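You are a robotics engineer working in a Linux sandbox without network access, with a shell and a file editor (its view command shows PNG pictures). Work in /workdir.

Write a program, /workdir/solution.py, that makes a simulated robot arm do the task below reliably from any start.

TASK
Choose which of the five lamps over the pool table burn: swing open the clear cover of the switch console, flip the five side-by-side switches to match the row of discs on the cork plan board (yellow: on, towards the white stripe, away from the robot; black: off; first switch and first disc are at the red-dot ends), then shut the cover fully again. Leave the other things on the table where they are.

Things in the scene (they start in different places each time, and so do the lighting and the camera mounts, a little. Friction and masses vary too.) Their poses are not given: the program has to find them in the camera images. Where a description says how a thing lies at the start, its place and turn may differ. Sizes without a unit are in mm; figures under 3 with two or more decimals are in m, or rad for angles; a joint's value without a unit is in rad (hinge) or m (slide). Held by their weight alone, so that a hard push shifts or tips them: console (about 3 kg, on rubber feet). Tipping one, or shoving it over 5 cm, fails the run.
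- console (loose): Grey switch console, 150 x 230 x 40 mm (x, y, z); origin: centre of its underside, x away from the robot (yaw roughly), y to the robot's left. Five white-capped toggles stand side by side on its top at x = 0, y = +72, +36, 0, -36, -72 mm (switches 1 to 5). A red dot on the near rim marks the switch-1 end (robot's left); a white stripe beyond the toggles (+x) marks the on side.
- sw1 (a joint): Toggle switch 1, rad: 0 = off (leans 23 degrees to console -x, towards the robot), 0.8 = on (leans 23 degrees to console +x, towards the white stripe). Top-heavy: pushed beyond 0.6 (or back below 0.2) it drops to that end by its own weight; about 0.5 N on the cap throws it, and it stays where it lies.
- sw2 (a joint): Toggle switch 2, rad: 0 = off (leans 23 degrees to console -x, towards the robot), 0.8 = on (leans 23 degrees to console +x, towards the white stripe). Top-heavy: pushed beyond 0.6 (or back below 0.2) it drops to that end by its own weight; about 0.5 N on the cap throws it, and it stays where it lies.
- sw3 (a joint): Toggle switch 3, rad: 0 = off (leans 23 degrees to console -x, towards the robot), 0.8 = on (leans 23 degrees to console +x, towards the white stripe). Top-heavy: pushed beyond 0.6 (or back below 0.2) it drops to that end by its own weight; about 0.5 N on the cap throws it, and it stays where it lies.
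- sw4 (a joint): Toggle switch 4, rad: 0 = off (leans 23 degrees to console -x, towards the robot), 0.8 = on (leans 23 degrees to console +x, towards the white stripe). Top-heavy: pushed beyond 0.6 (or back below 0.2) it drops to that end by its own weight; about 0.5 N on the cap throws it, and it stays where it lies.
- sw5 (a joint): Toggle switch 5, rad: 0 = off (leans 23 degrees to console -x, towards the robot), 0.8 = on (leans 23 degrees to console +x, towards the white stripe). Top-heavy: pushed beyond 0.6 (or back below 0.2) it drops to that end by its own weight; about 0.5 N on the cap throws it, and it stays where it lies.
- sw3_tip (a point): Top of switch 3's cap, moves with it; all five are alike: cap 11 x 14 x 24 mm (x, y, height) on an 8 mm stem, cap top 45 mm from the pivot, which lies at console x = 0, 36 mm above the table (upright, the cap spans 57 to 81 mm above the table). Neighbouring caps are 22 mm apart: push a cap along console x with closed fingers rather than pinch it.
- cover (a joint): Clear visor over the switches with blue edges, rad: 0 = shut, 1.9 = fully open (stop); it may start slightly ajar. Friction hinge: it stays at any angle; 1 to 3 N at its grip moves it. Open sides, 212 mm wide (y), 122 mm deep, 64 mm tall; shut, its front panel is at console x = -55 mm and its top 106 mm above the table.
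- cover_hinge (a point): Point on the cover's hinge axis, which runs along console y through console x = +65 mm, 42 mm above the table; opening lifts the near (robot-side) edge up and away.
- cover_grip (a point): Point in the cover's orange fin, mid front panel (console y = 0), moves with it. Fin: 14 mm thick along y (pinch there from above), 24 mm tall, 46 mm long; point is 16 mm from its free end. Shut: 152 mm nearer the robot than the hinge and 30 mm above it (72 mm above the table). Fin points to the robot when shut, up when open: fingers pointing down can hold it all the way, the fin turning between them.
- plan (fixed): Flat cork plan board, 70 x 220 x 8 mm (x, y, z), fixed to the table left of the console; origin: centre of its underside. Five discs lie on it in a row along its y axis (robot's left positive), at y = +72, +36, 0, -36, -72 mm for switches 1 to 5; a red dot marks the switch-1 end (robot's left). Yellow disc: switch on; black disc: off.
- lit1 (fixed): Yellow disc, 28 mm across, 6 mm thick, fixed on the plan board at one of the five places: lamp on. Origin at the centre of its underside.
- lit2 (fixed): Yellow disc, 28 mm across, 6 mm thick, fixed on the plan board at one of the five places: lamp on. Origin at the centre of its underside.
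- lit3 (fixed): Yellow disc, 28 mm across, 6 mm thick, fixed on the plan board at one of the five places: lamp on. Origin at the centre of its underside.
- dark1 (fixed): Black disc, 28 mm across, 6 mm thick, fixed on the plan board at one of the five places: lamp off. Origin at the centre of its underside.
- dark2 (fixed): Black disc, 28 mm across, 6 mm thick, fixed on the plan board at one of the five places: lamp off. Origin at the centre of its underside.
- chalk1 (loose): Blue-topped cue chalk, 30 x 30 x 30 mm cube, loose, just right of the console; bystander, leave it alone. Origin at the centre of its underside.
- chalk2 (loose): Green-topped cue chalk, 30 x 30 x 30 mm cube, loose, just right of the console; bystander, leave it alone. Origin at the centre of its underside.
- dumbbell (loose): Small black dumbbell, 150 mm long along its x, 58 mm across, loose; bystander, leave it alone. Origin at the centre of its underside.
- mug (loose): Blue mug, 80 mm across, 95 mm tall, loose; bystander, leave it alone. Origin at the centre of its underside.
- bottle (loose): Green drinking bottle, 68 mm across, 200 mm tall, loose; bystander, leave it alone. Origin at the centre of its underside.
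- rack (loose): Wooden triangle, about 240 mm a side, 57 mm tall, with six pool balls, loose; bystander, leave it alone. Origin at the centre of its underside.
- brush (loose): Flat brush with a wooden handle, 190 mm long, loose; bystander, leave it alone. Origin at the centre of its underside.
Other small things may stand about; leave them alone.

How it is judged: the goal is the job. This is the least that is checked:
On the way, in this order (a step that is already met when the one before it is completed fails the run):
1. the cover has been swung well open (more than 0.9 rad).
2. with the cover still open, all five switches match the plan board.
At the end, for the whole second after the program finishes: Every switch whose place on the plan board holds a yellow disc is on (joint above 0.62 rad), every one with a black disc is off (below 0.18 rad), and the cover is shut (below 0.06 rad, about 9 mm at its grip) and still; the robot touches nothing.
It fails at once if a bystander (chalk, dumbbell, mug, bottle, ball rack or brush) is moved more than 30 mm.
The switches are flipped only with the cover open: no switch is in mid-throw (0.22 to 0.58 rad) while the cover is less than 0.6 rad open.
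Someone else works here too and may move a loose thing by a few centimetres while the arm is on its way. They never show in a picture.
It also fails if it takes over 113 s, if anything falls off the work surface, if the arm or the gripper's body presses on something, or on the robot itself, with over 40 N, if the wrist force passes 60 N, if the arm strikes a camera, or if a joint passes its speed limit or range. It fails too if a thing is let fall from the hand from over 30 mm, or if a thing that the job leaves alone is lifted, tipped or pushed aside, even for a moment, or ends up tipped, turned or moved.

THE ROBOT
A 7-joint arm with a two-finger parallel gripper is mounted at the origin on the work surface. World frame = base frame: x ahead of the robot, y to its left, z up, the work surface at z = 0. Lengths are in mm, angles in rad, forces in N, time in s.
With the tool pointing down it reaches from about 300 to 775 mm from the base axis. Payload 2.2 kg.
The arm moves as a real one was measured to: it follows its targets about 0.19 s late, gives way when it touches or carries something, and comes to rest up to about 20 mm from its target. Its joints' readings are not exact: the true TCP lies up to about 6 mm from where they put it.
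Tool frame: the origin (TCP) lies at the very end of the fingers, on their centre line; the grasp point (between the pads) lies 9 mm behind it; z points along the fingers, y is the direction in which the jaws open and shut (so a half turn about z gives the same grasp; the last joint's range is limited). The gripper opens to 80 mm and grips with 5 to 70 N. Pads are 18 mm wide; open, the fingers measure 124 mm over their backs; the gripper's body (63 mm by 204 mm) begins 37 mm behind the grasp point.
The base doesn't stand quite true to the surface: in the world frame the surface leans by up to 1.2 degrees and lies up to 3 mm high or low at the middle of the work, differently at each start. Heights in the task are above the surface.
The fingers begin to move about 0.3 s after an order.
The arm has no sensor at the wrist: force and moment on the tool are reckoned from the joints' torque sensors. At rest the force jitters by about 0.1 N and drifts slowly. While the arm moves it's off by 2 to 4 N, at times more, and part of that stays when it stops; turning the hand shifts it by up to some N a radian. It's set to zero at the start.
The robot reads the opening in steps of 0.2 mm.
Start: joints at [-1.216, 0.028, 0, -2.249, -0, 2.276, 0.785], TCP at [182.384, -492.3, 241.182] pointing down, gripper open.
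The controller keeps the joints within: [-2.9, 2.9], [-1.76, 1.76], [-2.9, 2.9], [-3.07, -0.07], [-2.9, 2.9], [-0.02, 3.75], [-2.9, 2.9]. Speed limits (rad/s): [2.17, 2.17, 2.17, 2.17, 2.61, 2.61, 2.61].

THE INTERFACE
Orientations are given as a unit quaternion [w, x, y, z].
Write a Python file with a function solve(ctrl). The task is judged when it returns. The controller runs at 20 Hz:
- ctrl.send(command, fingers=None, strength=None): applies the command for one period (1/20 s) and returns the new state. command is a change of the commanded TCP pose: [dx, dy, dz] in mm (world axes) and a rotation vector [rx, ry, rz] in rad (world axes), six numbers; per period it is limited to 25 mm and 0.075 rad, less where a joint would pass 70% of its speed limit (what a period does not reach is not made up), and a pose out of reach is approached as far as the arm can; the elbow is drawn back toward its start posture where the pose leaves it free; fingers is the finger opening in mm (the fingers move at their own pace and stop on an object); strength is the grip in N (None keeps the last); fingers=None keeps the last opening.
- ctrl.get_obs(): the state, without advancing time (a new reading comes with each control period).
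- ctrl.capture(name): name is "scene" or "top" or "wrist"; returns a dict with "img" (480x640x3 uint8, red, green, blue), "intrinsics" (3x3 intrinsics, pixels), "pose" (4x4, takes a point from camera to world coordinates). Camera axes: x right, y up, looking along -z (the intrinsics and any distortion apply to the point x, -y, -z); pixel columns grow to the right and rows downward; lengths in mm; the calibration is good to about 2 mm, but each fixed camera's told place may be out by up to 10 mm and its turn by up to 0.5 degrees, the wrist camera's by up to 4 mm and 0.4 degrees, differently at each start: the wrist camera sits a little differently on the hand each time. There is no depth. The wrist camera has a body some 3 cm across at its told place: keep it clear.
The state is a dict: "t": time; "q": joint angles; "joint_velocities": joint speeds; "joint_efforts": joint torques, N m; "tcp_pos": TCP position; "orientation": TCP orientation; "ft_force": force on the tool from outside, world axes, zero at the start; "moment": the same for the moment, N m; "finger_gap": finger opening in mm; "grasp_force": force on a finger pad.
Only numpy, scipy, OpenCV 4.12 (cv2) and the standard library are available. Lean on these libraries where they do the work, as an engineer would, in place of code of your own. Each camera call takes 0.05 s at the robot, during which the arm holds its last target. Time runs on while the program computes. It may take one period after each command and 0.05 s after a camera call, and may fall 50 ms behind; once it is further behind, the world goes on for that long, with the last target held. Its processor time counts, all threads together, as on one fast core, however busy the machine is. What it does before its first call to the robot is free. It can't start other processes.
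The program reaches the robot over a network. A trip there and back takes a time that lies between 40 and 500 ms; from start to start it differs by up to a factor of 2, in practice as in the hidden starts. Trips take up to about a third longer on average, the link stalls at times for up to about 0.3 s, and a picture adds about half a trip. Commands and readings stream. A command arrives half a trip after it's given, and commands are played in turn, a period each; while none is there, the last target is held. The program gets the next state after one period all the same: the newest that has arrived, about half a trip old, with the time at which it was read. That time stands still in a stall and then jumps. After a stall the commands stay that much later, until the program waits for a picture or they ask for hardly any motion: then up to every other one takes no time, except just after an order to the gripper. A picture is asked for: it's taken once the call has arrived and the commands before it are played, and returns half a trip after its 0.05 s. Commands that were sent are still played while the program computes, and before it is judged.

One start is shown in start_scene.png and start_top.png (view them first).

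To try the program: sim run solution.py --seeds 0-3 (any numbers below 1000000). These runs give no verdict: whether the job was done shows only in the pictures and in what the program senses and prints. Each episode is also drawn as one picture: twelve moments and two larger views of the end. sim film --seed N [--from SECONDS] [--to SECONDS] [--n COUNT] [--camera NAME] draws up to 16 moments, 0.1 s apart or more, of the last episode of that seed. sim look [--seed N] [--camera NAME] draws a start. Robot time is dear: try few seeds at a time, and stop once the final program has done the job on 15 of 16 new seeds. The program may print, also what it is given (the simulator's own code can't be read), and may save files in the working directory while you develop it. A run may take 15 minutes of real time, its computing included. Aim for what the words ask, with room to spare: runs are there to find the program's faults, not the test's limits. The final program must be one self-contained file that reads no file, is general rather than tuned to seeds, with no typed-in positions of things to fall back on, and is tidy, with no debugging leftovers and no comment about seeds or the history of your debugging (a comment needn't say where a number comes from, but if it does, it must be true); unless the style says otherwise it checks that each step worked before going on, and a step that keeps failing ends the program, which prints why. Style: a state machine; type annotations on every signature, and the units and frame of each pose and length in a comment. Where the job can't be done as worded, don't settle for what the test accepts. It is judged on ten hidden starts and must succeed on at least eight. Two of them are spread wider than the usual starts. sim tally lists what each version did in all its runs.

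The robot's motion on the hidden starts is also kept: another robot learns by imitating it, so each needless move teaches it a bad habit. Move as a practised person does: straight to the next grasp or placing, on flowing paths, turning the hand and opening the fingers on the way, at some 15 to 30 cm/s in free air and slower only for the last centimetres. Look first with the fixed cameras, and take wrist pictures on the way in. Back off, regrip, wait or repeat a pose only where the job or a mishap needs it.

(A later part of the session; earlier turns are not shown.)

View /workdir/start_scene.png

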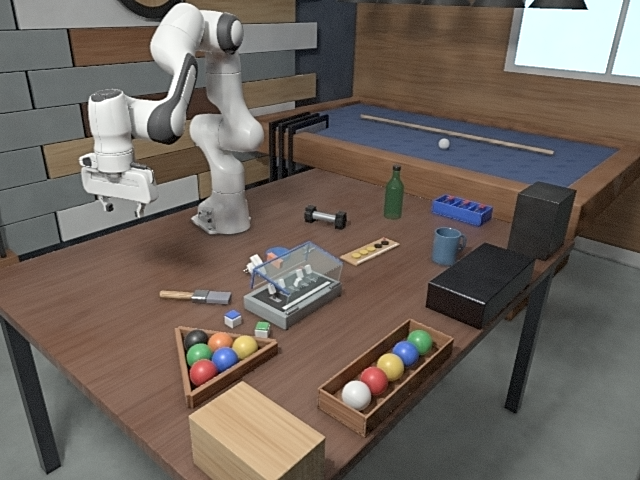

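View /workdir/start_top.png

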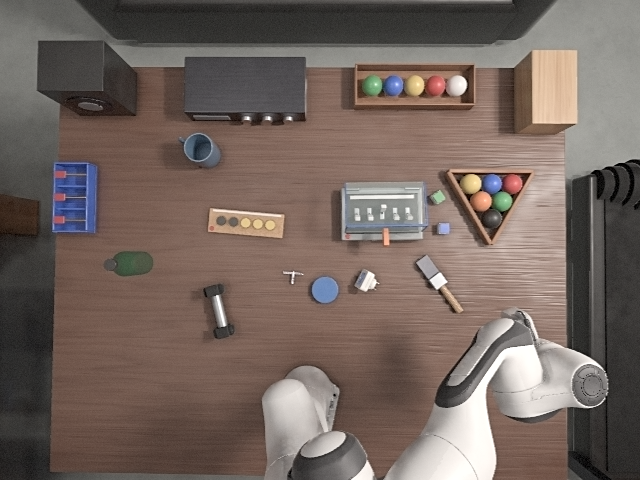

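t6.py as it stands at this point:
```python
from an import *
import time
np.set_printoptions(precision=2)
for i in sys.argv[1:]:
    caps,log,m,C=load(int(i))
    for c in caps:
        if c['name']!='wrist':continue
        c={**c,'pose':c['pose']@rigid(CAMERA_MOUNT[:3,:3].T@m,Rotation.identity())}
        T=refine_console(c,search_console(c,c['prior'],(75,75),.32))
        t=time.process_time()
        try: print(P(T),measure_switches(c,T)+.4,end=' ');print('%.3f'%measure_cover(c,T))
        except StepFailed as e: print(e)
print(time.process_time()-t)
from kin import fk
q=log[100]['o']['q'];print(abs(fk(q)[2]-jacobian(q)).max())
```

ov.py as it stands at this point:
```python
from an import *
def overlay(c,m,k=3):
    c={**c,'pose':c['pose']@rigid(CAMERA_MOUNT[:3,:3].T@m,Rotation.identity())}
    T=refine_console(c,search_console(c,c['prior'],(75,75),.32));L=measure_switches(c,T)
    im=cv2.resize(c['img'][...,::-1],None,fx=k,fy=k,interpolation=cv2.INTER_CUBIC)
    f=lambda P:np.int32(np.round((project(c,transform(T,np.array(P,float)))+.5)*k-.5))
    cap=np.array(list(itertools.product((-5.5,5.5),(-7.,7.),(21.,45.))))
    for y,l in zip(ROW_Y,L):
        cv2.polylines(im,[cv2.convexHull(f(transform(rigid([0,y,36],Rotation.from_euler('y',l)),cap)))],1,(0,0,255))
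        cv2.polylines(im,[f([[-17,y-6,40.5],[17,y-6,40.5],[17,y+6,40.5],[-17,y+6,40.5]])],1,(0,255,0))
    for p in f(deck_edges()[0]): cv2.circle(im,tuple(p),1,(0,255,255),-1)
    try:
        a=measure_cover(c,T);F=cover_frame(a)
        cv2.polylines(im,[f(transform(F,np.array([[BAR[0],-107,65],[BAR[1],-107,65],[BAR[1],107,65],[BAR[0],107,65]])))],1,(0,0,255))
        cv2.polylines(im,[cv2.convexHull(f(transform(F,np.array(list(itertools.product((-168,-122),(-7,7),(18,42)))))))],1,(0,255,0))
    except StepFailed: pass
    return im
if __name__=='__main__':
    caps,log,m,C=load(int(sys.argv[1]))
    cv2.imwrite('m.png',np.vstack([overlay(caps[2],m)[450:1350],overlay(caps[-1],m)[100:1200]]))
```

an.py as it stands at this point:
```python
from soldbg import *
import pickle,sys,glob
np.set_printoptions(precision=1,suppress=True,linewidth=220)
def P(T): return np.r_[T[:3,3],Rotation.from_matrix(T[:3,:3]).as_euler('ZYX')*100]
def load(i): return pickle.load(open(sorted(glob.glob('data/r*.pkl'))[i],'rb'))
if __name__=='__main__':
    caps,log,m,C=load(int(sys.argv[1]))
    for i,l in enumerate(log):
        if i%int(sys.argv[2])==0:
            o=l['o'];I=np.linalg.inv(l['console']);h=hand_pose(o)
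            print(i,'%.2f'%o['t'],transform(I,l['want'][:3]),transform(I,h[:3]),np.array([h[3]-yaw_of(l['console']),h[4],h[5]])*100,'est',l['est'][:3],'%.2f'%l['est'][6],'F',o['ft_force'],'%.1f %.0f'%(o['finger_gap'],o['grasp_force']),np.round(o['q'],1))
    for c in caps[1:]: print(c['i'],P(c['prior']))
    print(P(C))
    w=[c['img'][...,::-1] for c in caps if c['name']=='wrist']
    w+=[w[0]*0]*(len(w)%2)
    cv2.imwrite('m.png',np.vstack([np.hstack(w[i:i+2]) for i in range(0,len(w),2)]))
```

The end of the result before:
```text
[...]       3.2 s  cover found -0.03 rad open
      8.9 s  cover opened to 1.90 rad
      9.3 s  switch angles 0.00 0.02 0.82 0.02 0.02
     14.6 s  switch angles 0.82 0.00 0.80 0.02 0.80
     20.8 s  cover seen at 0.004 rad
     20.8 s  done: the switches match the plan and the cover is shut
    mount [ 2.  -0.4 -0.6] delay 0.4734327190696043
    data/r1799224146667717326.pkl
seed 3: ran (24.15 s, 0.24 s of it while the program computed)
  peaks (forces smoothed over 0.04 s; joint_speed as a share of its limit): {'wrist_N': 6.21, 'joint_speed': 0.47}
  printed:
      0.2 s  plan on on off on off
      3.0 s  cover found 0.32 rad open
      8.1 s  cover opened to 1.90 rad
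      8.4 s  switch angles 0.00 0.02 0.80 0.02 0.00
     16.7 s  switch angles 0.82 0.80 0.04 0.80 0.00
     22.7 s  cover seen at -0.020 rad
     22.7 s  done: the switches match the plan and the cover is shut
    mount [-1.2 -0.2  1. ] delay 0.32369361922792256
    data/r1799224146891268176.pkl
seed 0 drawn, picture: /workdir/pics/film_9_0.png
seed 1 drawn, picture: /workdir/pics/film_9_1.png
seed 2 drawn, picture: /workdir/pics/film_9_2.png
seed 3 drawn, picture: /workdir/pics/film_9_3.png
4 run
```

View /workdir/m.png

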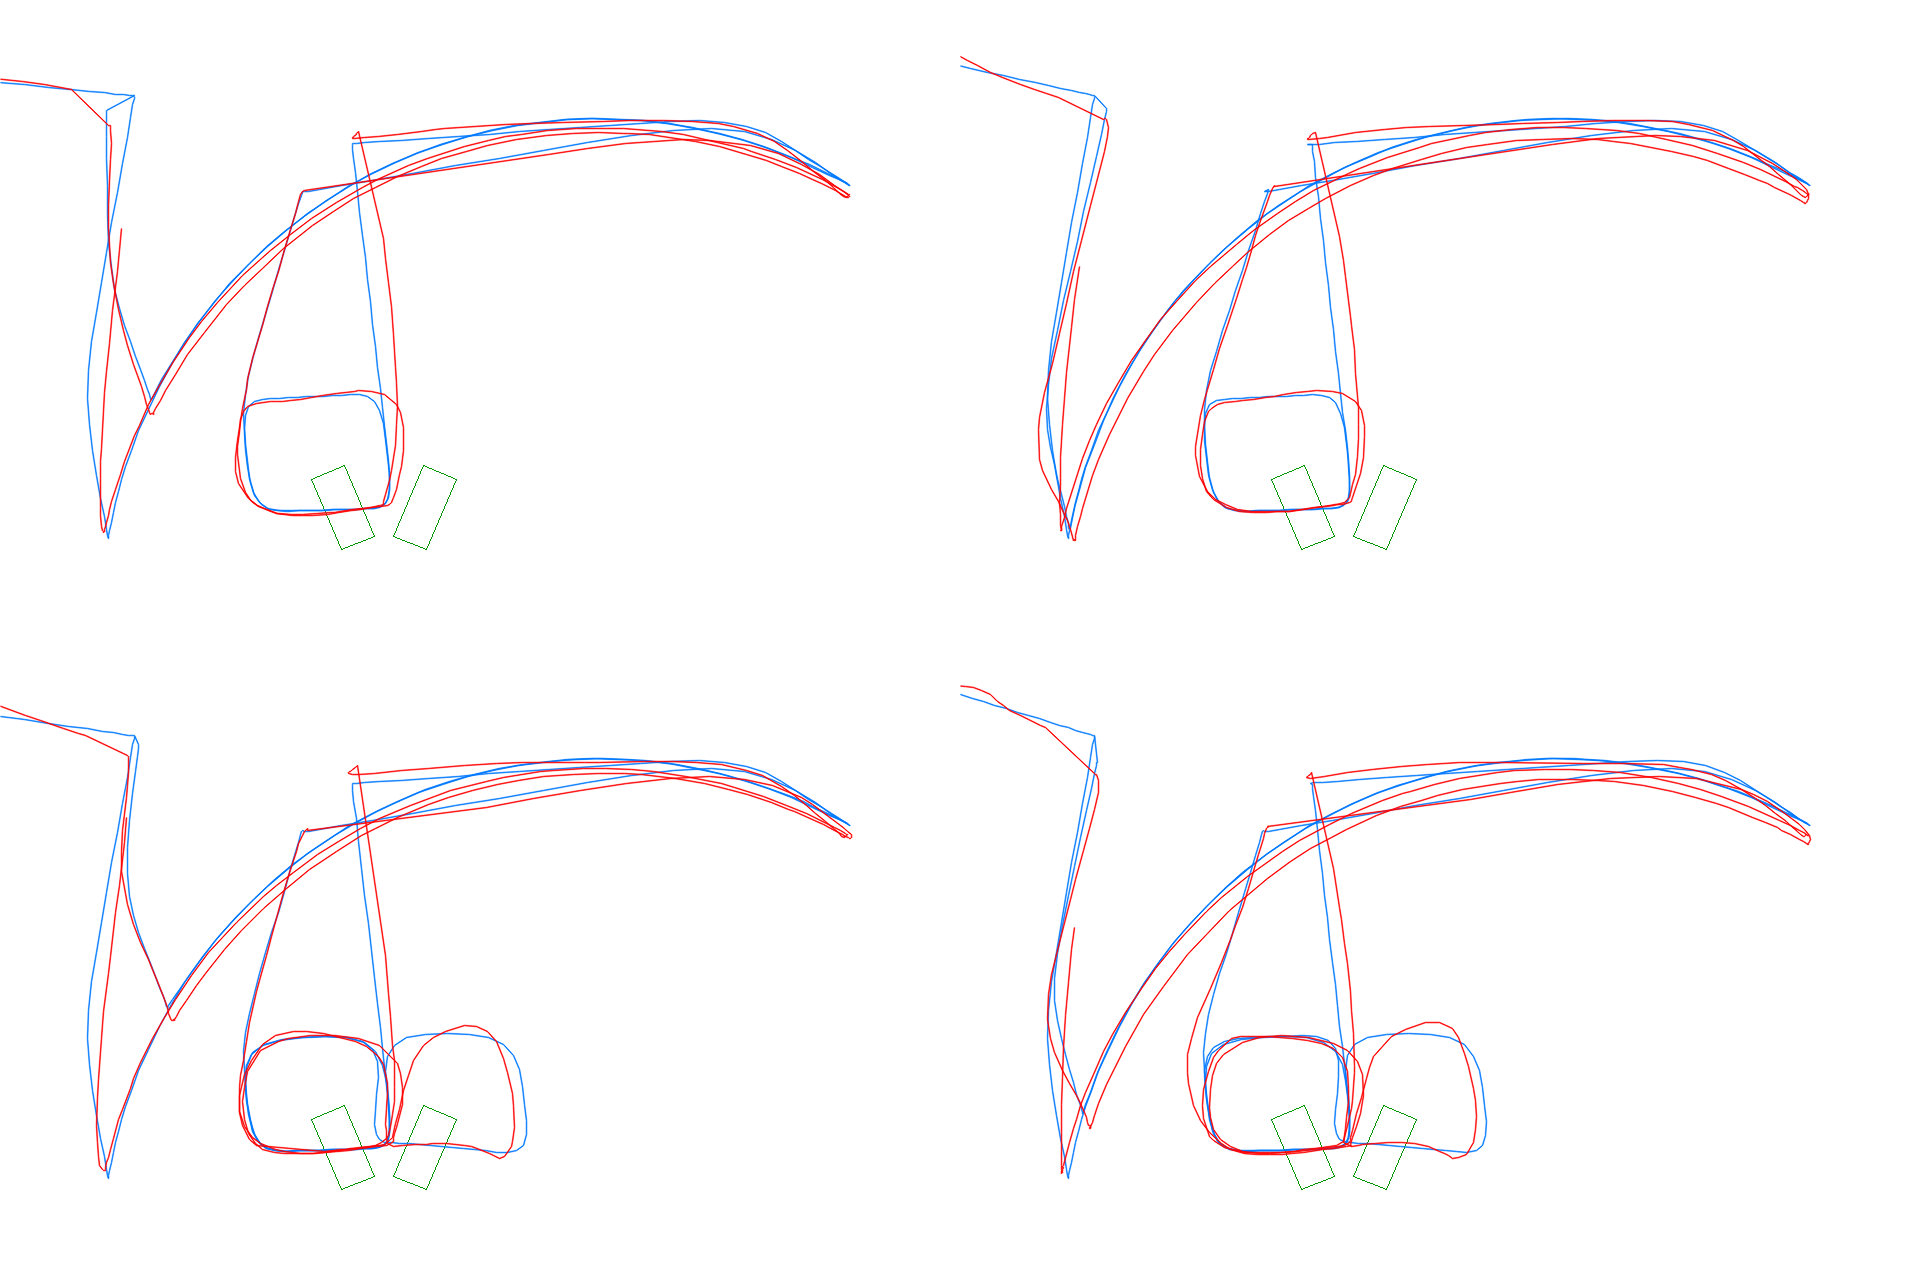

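```bash
cd /workdir; sed -i 's/BAR\[0\],-107/BAR[0][0],-107/;s/BAR\[1\],-107/BAR[0][1],-107/;s/BAR\[1\],107/BAR[0][1],107/;s/BAR\[0\],107/BAR[0][0],107/' ov.py; python3 t6.py -4 -3 -2 -1; python3 - <<'E'
from ov import *
caps,log,m,C=load(-3)
cv2.imwrite('m.png',np.vstack([overlay(caps[1],m)[0:1100],overlay(caps[-1],m)[0:1100]])[:, :])
o=[cv2.imread(f'pics/film_9_{i}.png')[675:] for i in range(4)]
cv2.imwrite('m2.png',cv2.resize(np.vstack([np.hstack(o[:2]),np.hstack(o[2:])]),None,fx=.8,fy=.8,interpolation=cv2.INTER_AREA))
E
python3 an.py -3 2 | awk 'NR>30 && NR<62 || NR>165'
```

View /workdir/m2.png

View /workdir/m.png

```text
[m 0.49] [in 145] 0.16/0.02 0.24/0.08 0.30/0.14 0.21/0.02 0.21/0.03 [533.75 116.18   4.56  28.88   0.16  -1.07] [0.  0.  0.8 0.  0. ] [c 0.30] 0.244
[m 0.51] [in 146] 0.14/0.05 0.27/0.16 0.30/0.08 0.23/0.04 0.26/0.04 [534.44 115.26   4.43  29.06   0.24   0.19] [0.   0.02 0.82 0.   0.  ] [c 0.05] the cover's blue edge was not found
[m 0.53] [in 143] 0.19/0.04 0.27/0.16 0.30/0.11 0.26/0.04 0.25/0.05 [534.41 114.53   4.34  28.97   0.26  -0.18] [0.82 0.   0.82 0.   0.8 ] [c 0.05] the cover's blue edge was not found
[m 0.53] [in 127] 0.19/0.08 0.18/0.04 0.27/0.16 0.23/0.05 0.21/0.04 [533.64 116.14   4.23  28.63   0.03  -2.3 ] [ 0.8  -0.02  0.78  0.02  0.8 ] [c 0.38] -0.016
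[m 0.63] [in 132] 0.18/0.03 0.28/0.12 0.30/0.15 0.29/0.04 0.30/0.05 [ 552.52 -103.61    4.84  -23.05   -1.33   -0.15] [ 0.   -0.02  0.78  0.    0.  ] [c 0.42] -0.032
[m 0.56] [in 122] 0.27/0.06 0.30/0.15 0.29/0.10 0.29/0.07 0.30/0.04 [ 551.88 -104.7     4.28  -22.93   -1.92   -0.28] [0.   0.02 0.82 0.02 0.02] [c 0.07] the cover's blue edge was not found
[m 0.56] [in 142] 0.22/0.03 0.30/0.16 0.30/0.11 0.29/0.06 0.29/0.04 [ 552.11 -105.17    4.52  -22.82   -1.4    -0.08] [0.82 0.   0.8  0.02 0.8 ] [c 0.07] the cover's blue edge was not found
[m 0.60] [in 126] 0.17/0.03 0.25/0.07 0.29/0.17 0.20/-0.01 0.30/0.05 [ 552.41 -103.57    5.02  -23.25   -1.63   -1.24] [ 0.8  -0.02  0.8   0.02  0.8 ] [c 0.40] 0.004
[m 0.51] [in 147] 0.20/0.04 0.28/0.09 0.25/0.15 0.30/0.05 0.29/0.05 [535.35 -75.55   5.21   6.86  -3.13  -0.56] [0.02 0.   0.82 0.   0.  ] [c 0.37] 0.316
[m 0.40] [in 152] 0.30/0.08 0.30/0.16 0.28/0.11 0.30/0.04 0.30/0.04 [536.14 -76.58   4.92   6.91  -3.21  -0.11] [0.   0.02 0.8  0.02 0.  ] [c 0.06] the cover's blue edge was not found
[m 0.49] [in 151] 0.18/0.05 0.28/0.11 0.30/0.16 0.29/0.05 0.30/0.05 [535.86 -77.11   4.77   6.9   -3.13  -0.24] [0.82 0.8  0.04 0.8  0.  ] [c 0.07] the cover's blue edge was not found
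[m 0.59] [in 138] 0.18/0.05 0.25/0.12 0.30/0.11 0.27/0.07 0.29/0.06 [535.3  -75.89   5.02   6.92  -3.11  -0.8 ] [0.82 0.82 0.02 0.82 0.  ] [c 0.48] -0.020
[m 0.57] [in 123] 0.15/0.04 0.24/0.10 0.30/0.15 0.20/0.02 0.20/0.03 [535.42 -45.8    8.86 -26.96  -0.87   0.12] [0.   0.   0.78 0.   0.  ] [c 0.52] 0.084
[m 0.53] [in 143] 0.20/0.05 0.29/0.16 0.30/0.09 0.28/0.03 0.29/0.05 [535.81 -47.61   8.55 -26.8   -1.21   0.84] [0.  0.  0.8 0.  0. ] [c 0.08] the cover's blue edge was not found
[m 0.61] [in 137] 0.25/0.03 0.30/0.10 0.29/0.16 0.28/0.07 0.27/0.05 [535.46 -48.06   8.24 -26.75  -0.8    0.29] [ 0.8   0.8   0.02 -0.02  0.78] [c 0.08] the cover's blue edge was not found
[m 0.60] [in 128] 0.20/0.07 0.26/0.08 0.19/0.12 0.23/0.05 0.27/0.03 [535.57 -45.49   8.46 -27.31  -0.49  -1.1 ] [0.8  0.8  0.   0.02 0.78] [c 0.42] -0.012
0.019675524000000166
4.440892098500626e-16
[m 0.63] [in 132] 0.18/0.03 0.28/0.12 0.30/0.15 0.29/0.04 0.30/0.05 [c 0.42] [m 0.60] [in 126] 0.17/0.03 0.25/0.07 0.29/0.17 0.20/-0.01 0.30/0.05 [c 0.40] 60 3.78 [-85.4   2.5 140.3] [-73.6   2.8 185.3] [ 0.1 28.7  0.2] est [-1.8 -0.8 -0.7] 0.34 F [0.4 0.4 2.8] 56.0 0 [-0.5 -0.1  0.3 -2.6  0.   2.9  0.8]
62 3.87 [-89.5   1.4 121.8] [-74.7   2.3 177.8] [-0.  29.  -0.4] est [-1.7 -0.9 -0.7] 0.34 F [0.5 0.4 2.1] 56.0 0 [-0.5 -0.   0.3 -2.6 -0.   2.9  0.9]
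64 3.98 [-92.5   0.5 104.7] [-79.2   1.  160.7] [-0.  28.5 -1. ] est [-1.6 -1.1 -0.7] 0.35 F [0.4 0.8 0.3] 56.0 0 [-0.5 -0.   0.3 -2.7 -0.1  2.9  0.9]
66 4.08 [-92.6   0.1  90.9] [-84.6  -0.8 140.1] [ 0.  27.4 -1.1] est [-1.6 -1.2 -0.8] 0.35 F [0.2 0.2 1.3] 56.0 0 [-0.5  0.   0.3 -2.7 -0.2  3.   1. ]
68 4.18 [-90.5  -0.   79.9] [-88.9  -2.5 120.7] [-0.1 26.2 -0.8] est [-1.6 -1.4 -0.8] 0.35 F [-1.6 -0.1  1.8] 56.0 0 [-0.5  0.1  0.2 -2.7 -0.3  3.   1. ]
70 4.28 [-88.4   0.   70.6] [-93.5  -3.6 102.4] [-0.3 25.1 -0.3] est [-1.6 -1.7 -0.8] 0.35 F [1.3 0.5 0.5] 56.0 0 [-0.4  0.1  0.2 -2.7 -0.3  3.1  1.1]
72 4.36 [-86.8  -0.   63.6] [-95.6  -3.6  90.8] [-0.4 24.2  0.1] est [-1.8 -1.9 -0.8] 0.34 F [0.3 0.4 0.7] 56.0 0 [-0.4  0.2  0.1 -2.7 -0.3  3.1  1.1]
74 4.47 [-85.9  -0.   60.1] [-94.2  -2.8  78.1] [-0.4 23.1  0.5] est [-2.1 -2.  -0.9] 0.33 F [0.2 1.  0.2] 56.0 0 [-0.4  0.2  0.1 -2.6 -0.3  3.1  1.1]
76 4.58 [-85.8  -0.   59.4] [-89.3  -1.5  68.2] [-0.2 22.6  0.5] est [-2.3 -2.1 -0.9] 0.33 F [0.2 1.3 1.6] 56.0 0 [-0.3  0.3  0.1 -2.6 -0.3  3.1  1.1]
78 4.67 [-85.8  -0.   59.4] [-86.5  -0.7  62.3] [-0.  22.4  0.5] est [-2.3 -2.1 -1. ] 0.33 F [ 0.5 -0.5  0.6] 55.0 0 [-0.3  0.3  0.1 -2.6 -0.3  3.1  1.1]
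80 4.73 [-85.8  -0.   59.4] [-85.6  -0.3  59.4] [ 0.1 22.3  0.4] est [-2.3 -2.1 -1. ] 0.33 F [1.5 0.3 0.5] 50.5 0 [-0.3  0.3  0.1 -2.6 -0.3  3.1  1.1]
82 4.73 [-85.8  -0.   59.4] [-85.6  -0.3  59.4] [ 0.1 22.3  0.4] est [-2.3 -2.1 -1. ] 0.33 F [1.5 0.3 0.5] 50.5 0 [-0.3  0.3  0.1 -2.6 -0.3  3.1  1.1]
84 4.98 [-85.8  -0.   59.4] [-84.4   0.1  56.2] [ 0.5 22.3  0.1] est [-2.3 -2.1 -1. ] 0.33 F [1.3 0.1 0.5] 26.2 0 [-0.3  0.3  0.  -2.6 -0.3  3.1  1.1]
86 5.05 [-85.8  -0.   59.4] [-84.3   0.2  56.3] [ 0.5 22.3  0.1] est [-2.3 -2.1 -1. ] 0.33 F [1.2 0.4 0.2] 19.6 0 [-0.3  0.3  0.  -2.6 -0.3  3.1  1.1]
88 5.18 [-85.8  -0.   59.4] [-84.2   1.7  56.3] [ 0.8 22.4  0.1] est [-2.3 -2.1 -1. ] 0.33 F [-1.  -0.4  1.1] 13.8 15 [-0.3  0.3  0.  -2.6 -0.3  3.1  1.1]
90 5.28 [-85.6  -0.   60.3] [-84.1   1.7  56.3] [ 0.5 22.4  0.1] est [-2.3 -2.1 -1. ] 0.33 F [-2.6  0.7  1.9] 13.8 15 [-0.3  0.3  0.  -2.6 -0.3  3.1  1.1]
92 5.35 [-84.2  -0.   66.3] [-84.1   1.7  56.3] [ 0.3 22.4  0.1] est [-2.3 -2.1 -1. ] 0.33 F [-3.4  0.8  2.1] 13.8 15 [-0.3  0.3  0.  -2.6 -0.3  3.1  1.1]
94 5.47 [-80.6  -0.   78.8] [-84.1   1.7  56.2] [-0.1 22.4  0.2] est [-2.3 -2.1 -1. ] 0.33 F [-3.6  0.4  2.1] 13.8 15 [-0.3  0.3  0.  -2.6 -0.3  3.1  1.1]
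96 5.58 [-75.2  -0.   93.7] [-84.1   1.7  56.2] [-0.4 22.4  0.2] est [-2.3 -2.1 -1. ] 0.33 F [-4.2  0.4  2.2] 13.8 15 [-0.3  0.3  0.  -2.6 -0.3  3.1  1.1]
98 5.68 [-68.2  -0.  108. ] [-84.    1.7  56.2] [-0.3 22.3  0.2] est [-2.3 -2.1 -1. ] 0.33 F [-4.3  1.2  0.2] 13.8 15 [-0.3  0.3  0.  -2.6 -0.3  3.1  1.1]
100 5.78 [-59.8   0.  121.5] [-83.8   1.7  57.6] [-0.  22.   0.2] est [-2.3 -2.1 -1. ] 0.33 F [-1.3 -1.3 -1.9] 13.8 15 [-0.3  0.3  0.  -2.6 -0.3  3.1  1.1]
102 5.88 [-50.   -0.  134.1] [-82.4   1.5  63.6] [ 0.1 21.1  0.2] est [-2.3 -2.1 -1. ] 0.33 F [-3.4 -0.5 -3.1] 13.8 15 [-0.3  0.3  0.1 -2.6 -0.3  3.1  1. ]
104 5.98 [-39.    0.  145.7] [-78.5   1.   76.3] [ 0.  20.3  0.2] est [-2.3 -2.1 -1. ] 0.33 F [-3.9 -0.1 -3.6] 13.8 15 [-0.3  0.3  0.1 -2.6 -0.2  3.   1. ]
106 6.07 [-26.9  -0.  156. ] [-73.2   0.6  89.3] [ 0.1 20.2 -0. ] est [-2.3 -2.1 -1. ] 0.33 F [-3.6  0.2 -3.1] 13.8 15 [-0.3  0.2  0.1 -2.6 -0.2  3.   1. ]
108 6.18 [-13.7  -0.  165. ] [-62.7  -0.1 108.8] [ 0.1 20.6 -0.4] est [-2.3 -2.1 -1. ] 0.33 F [-1.5  0.2 -4.1] 14.1 15 [-0.3  0.2  0.1 -2.5 -0.1  2.9  1. ]
110 6.27 [  0.3  -0.  172.7] [-53.7  -0.5 121.7] [ 0.1 21.  -0.6] est [-2.3 -2.1 -1. ] 0.33 F [-0.4 -2.2 -4.8] 14.1 15 [-0.3  0.2  0.1 -2.5 -0.1  2.9  0.9]
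112 6.38 [ 15.   -0.  178.8] [-40.6  -1.2 136.5] [ 0.1 21.3 -0.7] est [-2.3 -2.1 -1. ] 0.33 F [-1.7 -0.2 -3.4] 14.1 15 [-0.3  0.2  0.1 -2.5 -0.1  2.8  0.9]
114 6.47 [ 30.2  -0.  183.4] [-30.3  -1.6 146. ] [ 0.1 21.2 -0.8] est [-2.3 -2.1 -1. ] 0.33 F [-0.4 -0.6 -8.3] 14.1 15 [-0.3  0.2  0.1 -2.4 -0.1  2.8  0.9]
116 6.58 [ 45.9  -0.  186.4] [-17.2  -2.1 156. ] [-0.  21.3 -0.9] est [-2.3 -2.1 -1. ] 0.33 F [ 0.4  0.4 -6.6] 14.1 15 [-0.3  0.2  0.1 -2.4 -0.1  2.8  0.9]
118 6.67 [ 61.8  -0.  187.8] [ -5.7  -2.4 162.9] [-0.1 21.2 -0.9] est [-2.3 -2.1 -1. ] 0.33 F [-1.  -0.2 -4.8] 14.1 15 [-0.3  0.2  0.1 -2.4 -0.1  2.7  0.9]
120 6.78 [ 77.7  -0.  187.5] [  9.2  -2.8 170. ] [-0.1 21.  -0.9] est [-2.3 -2.1 -1. ] 0.33 F [-1.4 -1.7 -3.6] 14.1 15 [-0.3  0.2  0.1 -2.3 -0.1  2.7  0.9]
330 18.00 [-36.4  -0.  148.1] [ 23.6  -1.2 179. ] [ 0.1 26.7 -0. ] est [ 2.3 -0.8 -1.2] 0.36 F [ 4.  -0.3 -0.2] 13.8 15 [-0.2  0.2  0.  -2.3 -0.   2.8  0.8]
332 18.12 [-47.6  -0.  136.8] [  4.9  -0.7 172.4] [ 0.4 26.9 -0. ] est [ 2.3 -0.8 -1.2] 0.36 F [3.2 0.8 0.6] 13.8 15 [-0.2  0.2  0.  -2.4 -0.   2.8  0.8]
334 18.23 [-57.7  -0.  124.5] [ -9.4  -0.3 165.4] [ 0.5 27.  -0.1] est [ 2.3 -0.8 -1.2] 0.36 F [3.3 0.9 2.4] 13.8 15 [-0.2  0.1  0.  -2.4 -0.   2.8  0.9]
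336 18.31 [-66.4  -0.  111.1] [-20.8   0.  158.4] [ 0.5 27.  -0.1] est [ 2.3 -0.8 -1.2] 0.36 F [1.1 1.6 1.3] 13.8 15 [-0.2  0.1  0.  -2.5 -0.   2.9  0.9]
338 18.41 [-73.7  -0.   97.1] [-33.7   0.5 148.7] [ 0.5 27.  -0.1] est [ 2.3 -0.8 -1.2] 0.36 F [1.2 1.3 1.7] 13.8 15 [-0.2  0.1  0.  -2.5 -0.   2.9  0.9]
340 18.52 [-79.   -0.   84.4] [-46.4   1.  137.4] [ 0.6 27.2 -0.2] est [ 2.3 -0.8 -1.2] 0.36 F [ 4.5  1.4 -1.5] 13.8 15 [-0.2  0.1  0.  -2.5 -0.1  2.9  0.9]
342 18.62 [-82.    0.   75.1] [-57.4   1.5 125. ] [ 0.6 27.2 -0.2] est [ 2.3 -0.8 -1.2] 0.36 F [1.9 1.4 2. ] 13.8 15 [-0.2  0.1 -0.  -2.6 -0.1  3.   0.9]
344 18.73 [-83.8  -0.   68.1] [-66.5   2.  112.2] [ 0.6 27.  -0.2] est [ 2.3 -0.8 -1.2] 0.36 F [1.6 2.1 2.1] 13.8 15 [-0.2  0.2 -0.  -2.6 -0.1  3.   0.9]
346 18.82 [-85.2  -0.   61.8] [-74.3   2.4  98.8] [ 0.6 26.7 -0.1] est [ 2.3 -0.8 -1.2] 0.36 F [0.9 2.4 2.4] 13.8 15 [-0.2  0.2 -0.  -2.6 -0.1  3.1  0.9]
348 18.92 [-86.   -0.   57.8] [-79.6   2.8  87.3] [ 0.7 26.2 -0.1] est [ 2.3 -0.8 -1.2] 0.36 F [-0.6  3.6  2.2] 13.8 15 [-0.2  0.2 -0.  -2.6 -0.1  3.1  0.9]
350 18.97 [-86.2   0.   56.7] [-81.7   2.9  81.8] [ 0.7 25.8 -0.1] est [ 2.3 -0.8 -1.2] 0.36 F [-0.7  4.   2. ] 13.8 15 [-0.2  0.2 -0.  -2.6 -0.1  3.1  0.9]
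352 18.97 [-86.2  -0.   56.6] [-81.7   2.9  81.8] [ 0.7 25.8 -0.1] est [ 2.3 -0.8 -1.2] 0.36 F [-0.7  4.   2. ] 13.8 15 [-0.2  0.2 -0.  -2.6 -0.1  3.1  0.9]
354 19.22 [-86.2  -0.   56.6] [-87.4   3.4  63.4] [ 0.8 25.   0. ] est [ 2.3 -0.8 -1.2] 0.36 F [1.3 2.9 2.1] 13.8 15 [-0.2  0.3 -0.  -2.6 -0.1  3.2  0.9]
356 19.31 [-86.2   0.   56.8] [-88.1   3.5  60.4] [ 0.9 25.   0.1] est [ 2.2 -0.7 -1.1] 0.36 F [2.4 3.2 2.2] 13.8 15 [-0.1  0.3 -0.  -2.6 -0.1  3.2  0.9]
358 19.41 [-86.8  -0.   59.7] [-88.4   3.5  59.3] [ 0.9 25.1  0.1] est [ 2.1 -0.4 -0.9] 0.36 F [2.8 2.6 1.6] 13.8 15 [-0.1  0.3 -0.  -2.6 -0.1  3.2  0.9]
360 19.51 [-88.5  -0.   69.4] [-88.4   3.5  59.3] [ 0.9 25.1  0.1] est [ 2.  -0.2 -0.7] 0.36 F [2.8 2.8 1.4] 13.8 15 [-0.1  0.3 -0.  -2.6 -0.1  3.2  0.9]
362 19.62 [-91.   -0.   84.2] [-88.4   3.5  59.3] [ 0.9 25.1  0.1] est [ 1.9  0.  -0.6] 0.36 F [2.6 2.7 1.4] 13.8 15 [-0.1  0.3 -0.  -2.6 -0.1  3.2  0.9]
364 19.71 [-92.5  -0.  100.6] [-88.5   2.1  59.1] [ 0.6 25.   0. ] est [ 1.8  0.2 -0.5] 0.36 F [ 1.1 -0.1 -0.2] 19.4 0 [-0.1  0.3 -0.  -2.6 -0.1  3.2  0.9]
366 19.82 [-91.4   0.  118.2] [-88.3  -0.5  59.5] [ 0.2 25.  -0.2] est [ 1.8  0.2 -0.5] 0.37 F [ 1.   0.4 -0.9] 29.6 0 [-0.1  0.3 -0.  -2.6 -0.1  3.2  0.9]
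368 19.93 [-88.4  -0.  136.8] [-88.7  -1.6  64.2] [ 0.  24.4 -0.4] est [ 1.7  0.2 -0.6] 0.42 F [ 0.7  0.8 -2.1] 40.5 0 [-0.1  0.3 -0.  -2.6 -0.1  3.2  0.9]
370 20.01 [-85.   -0.  155.5] [-88.7  -1.9  73.2] [-0.  24.  -0.5] est [ 1.7  0.  -0.6] 0.46 F [ 0.  -0.2 -2.2] 48.8 0 [-0.1  0.2 -0.  -2.6 -0.1  3.1  0.9]
372 20.12 [-81.8   0.  173.9] [-88.   -2.5  92.3] [-0.2 24.  -0.7] est [ 1.8 -0.1 -0.6] 0.48 F [-0.3  0.2 -1.4] 55.4 0 [-0.1  0.2 -0.  -2.6 -0.1  3.1  0.9]
374 20.21 [-79.2  -0.  188.3] [-86.7  -2.8 108.7] [-0.3 24.5 -0.8] est [ 2.  -0.3 -0.6] 0.49 F [ 0.1  0.9 -1. ] 55.8 0 [-0.1  0.1 -0.  -2.6 -0.1  3.   0.9]
376 20.32 [-78.1   0.  194.3] [-84.1  -3.3 131.3] [-0.5 25.6 -1. ] est [ 2.3 -0.5 -0.6] 0.48 F [-0.5  0.3  0.2] 56.0 0 [-0.1  0.1 -0.  -2.7 -0.1  3.   0.9]
51 [555. -99.   0. -24.   0.   0.]
163 [ 552.5 -103.6    4.8  -23.1   -1.3   -0.1]
262 [ 551.9 -104.7    4.3  -22.9   -1.9   -0.3]
378 [ 552.1 -105.2    4.5  -22.8   -1.4   -0.1]
[ 552.4 -103.6    5.   -23.2   -1.6   -1.2]
```

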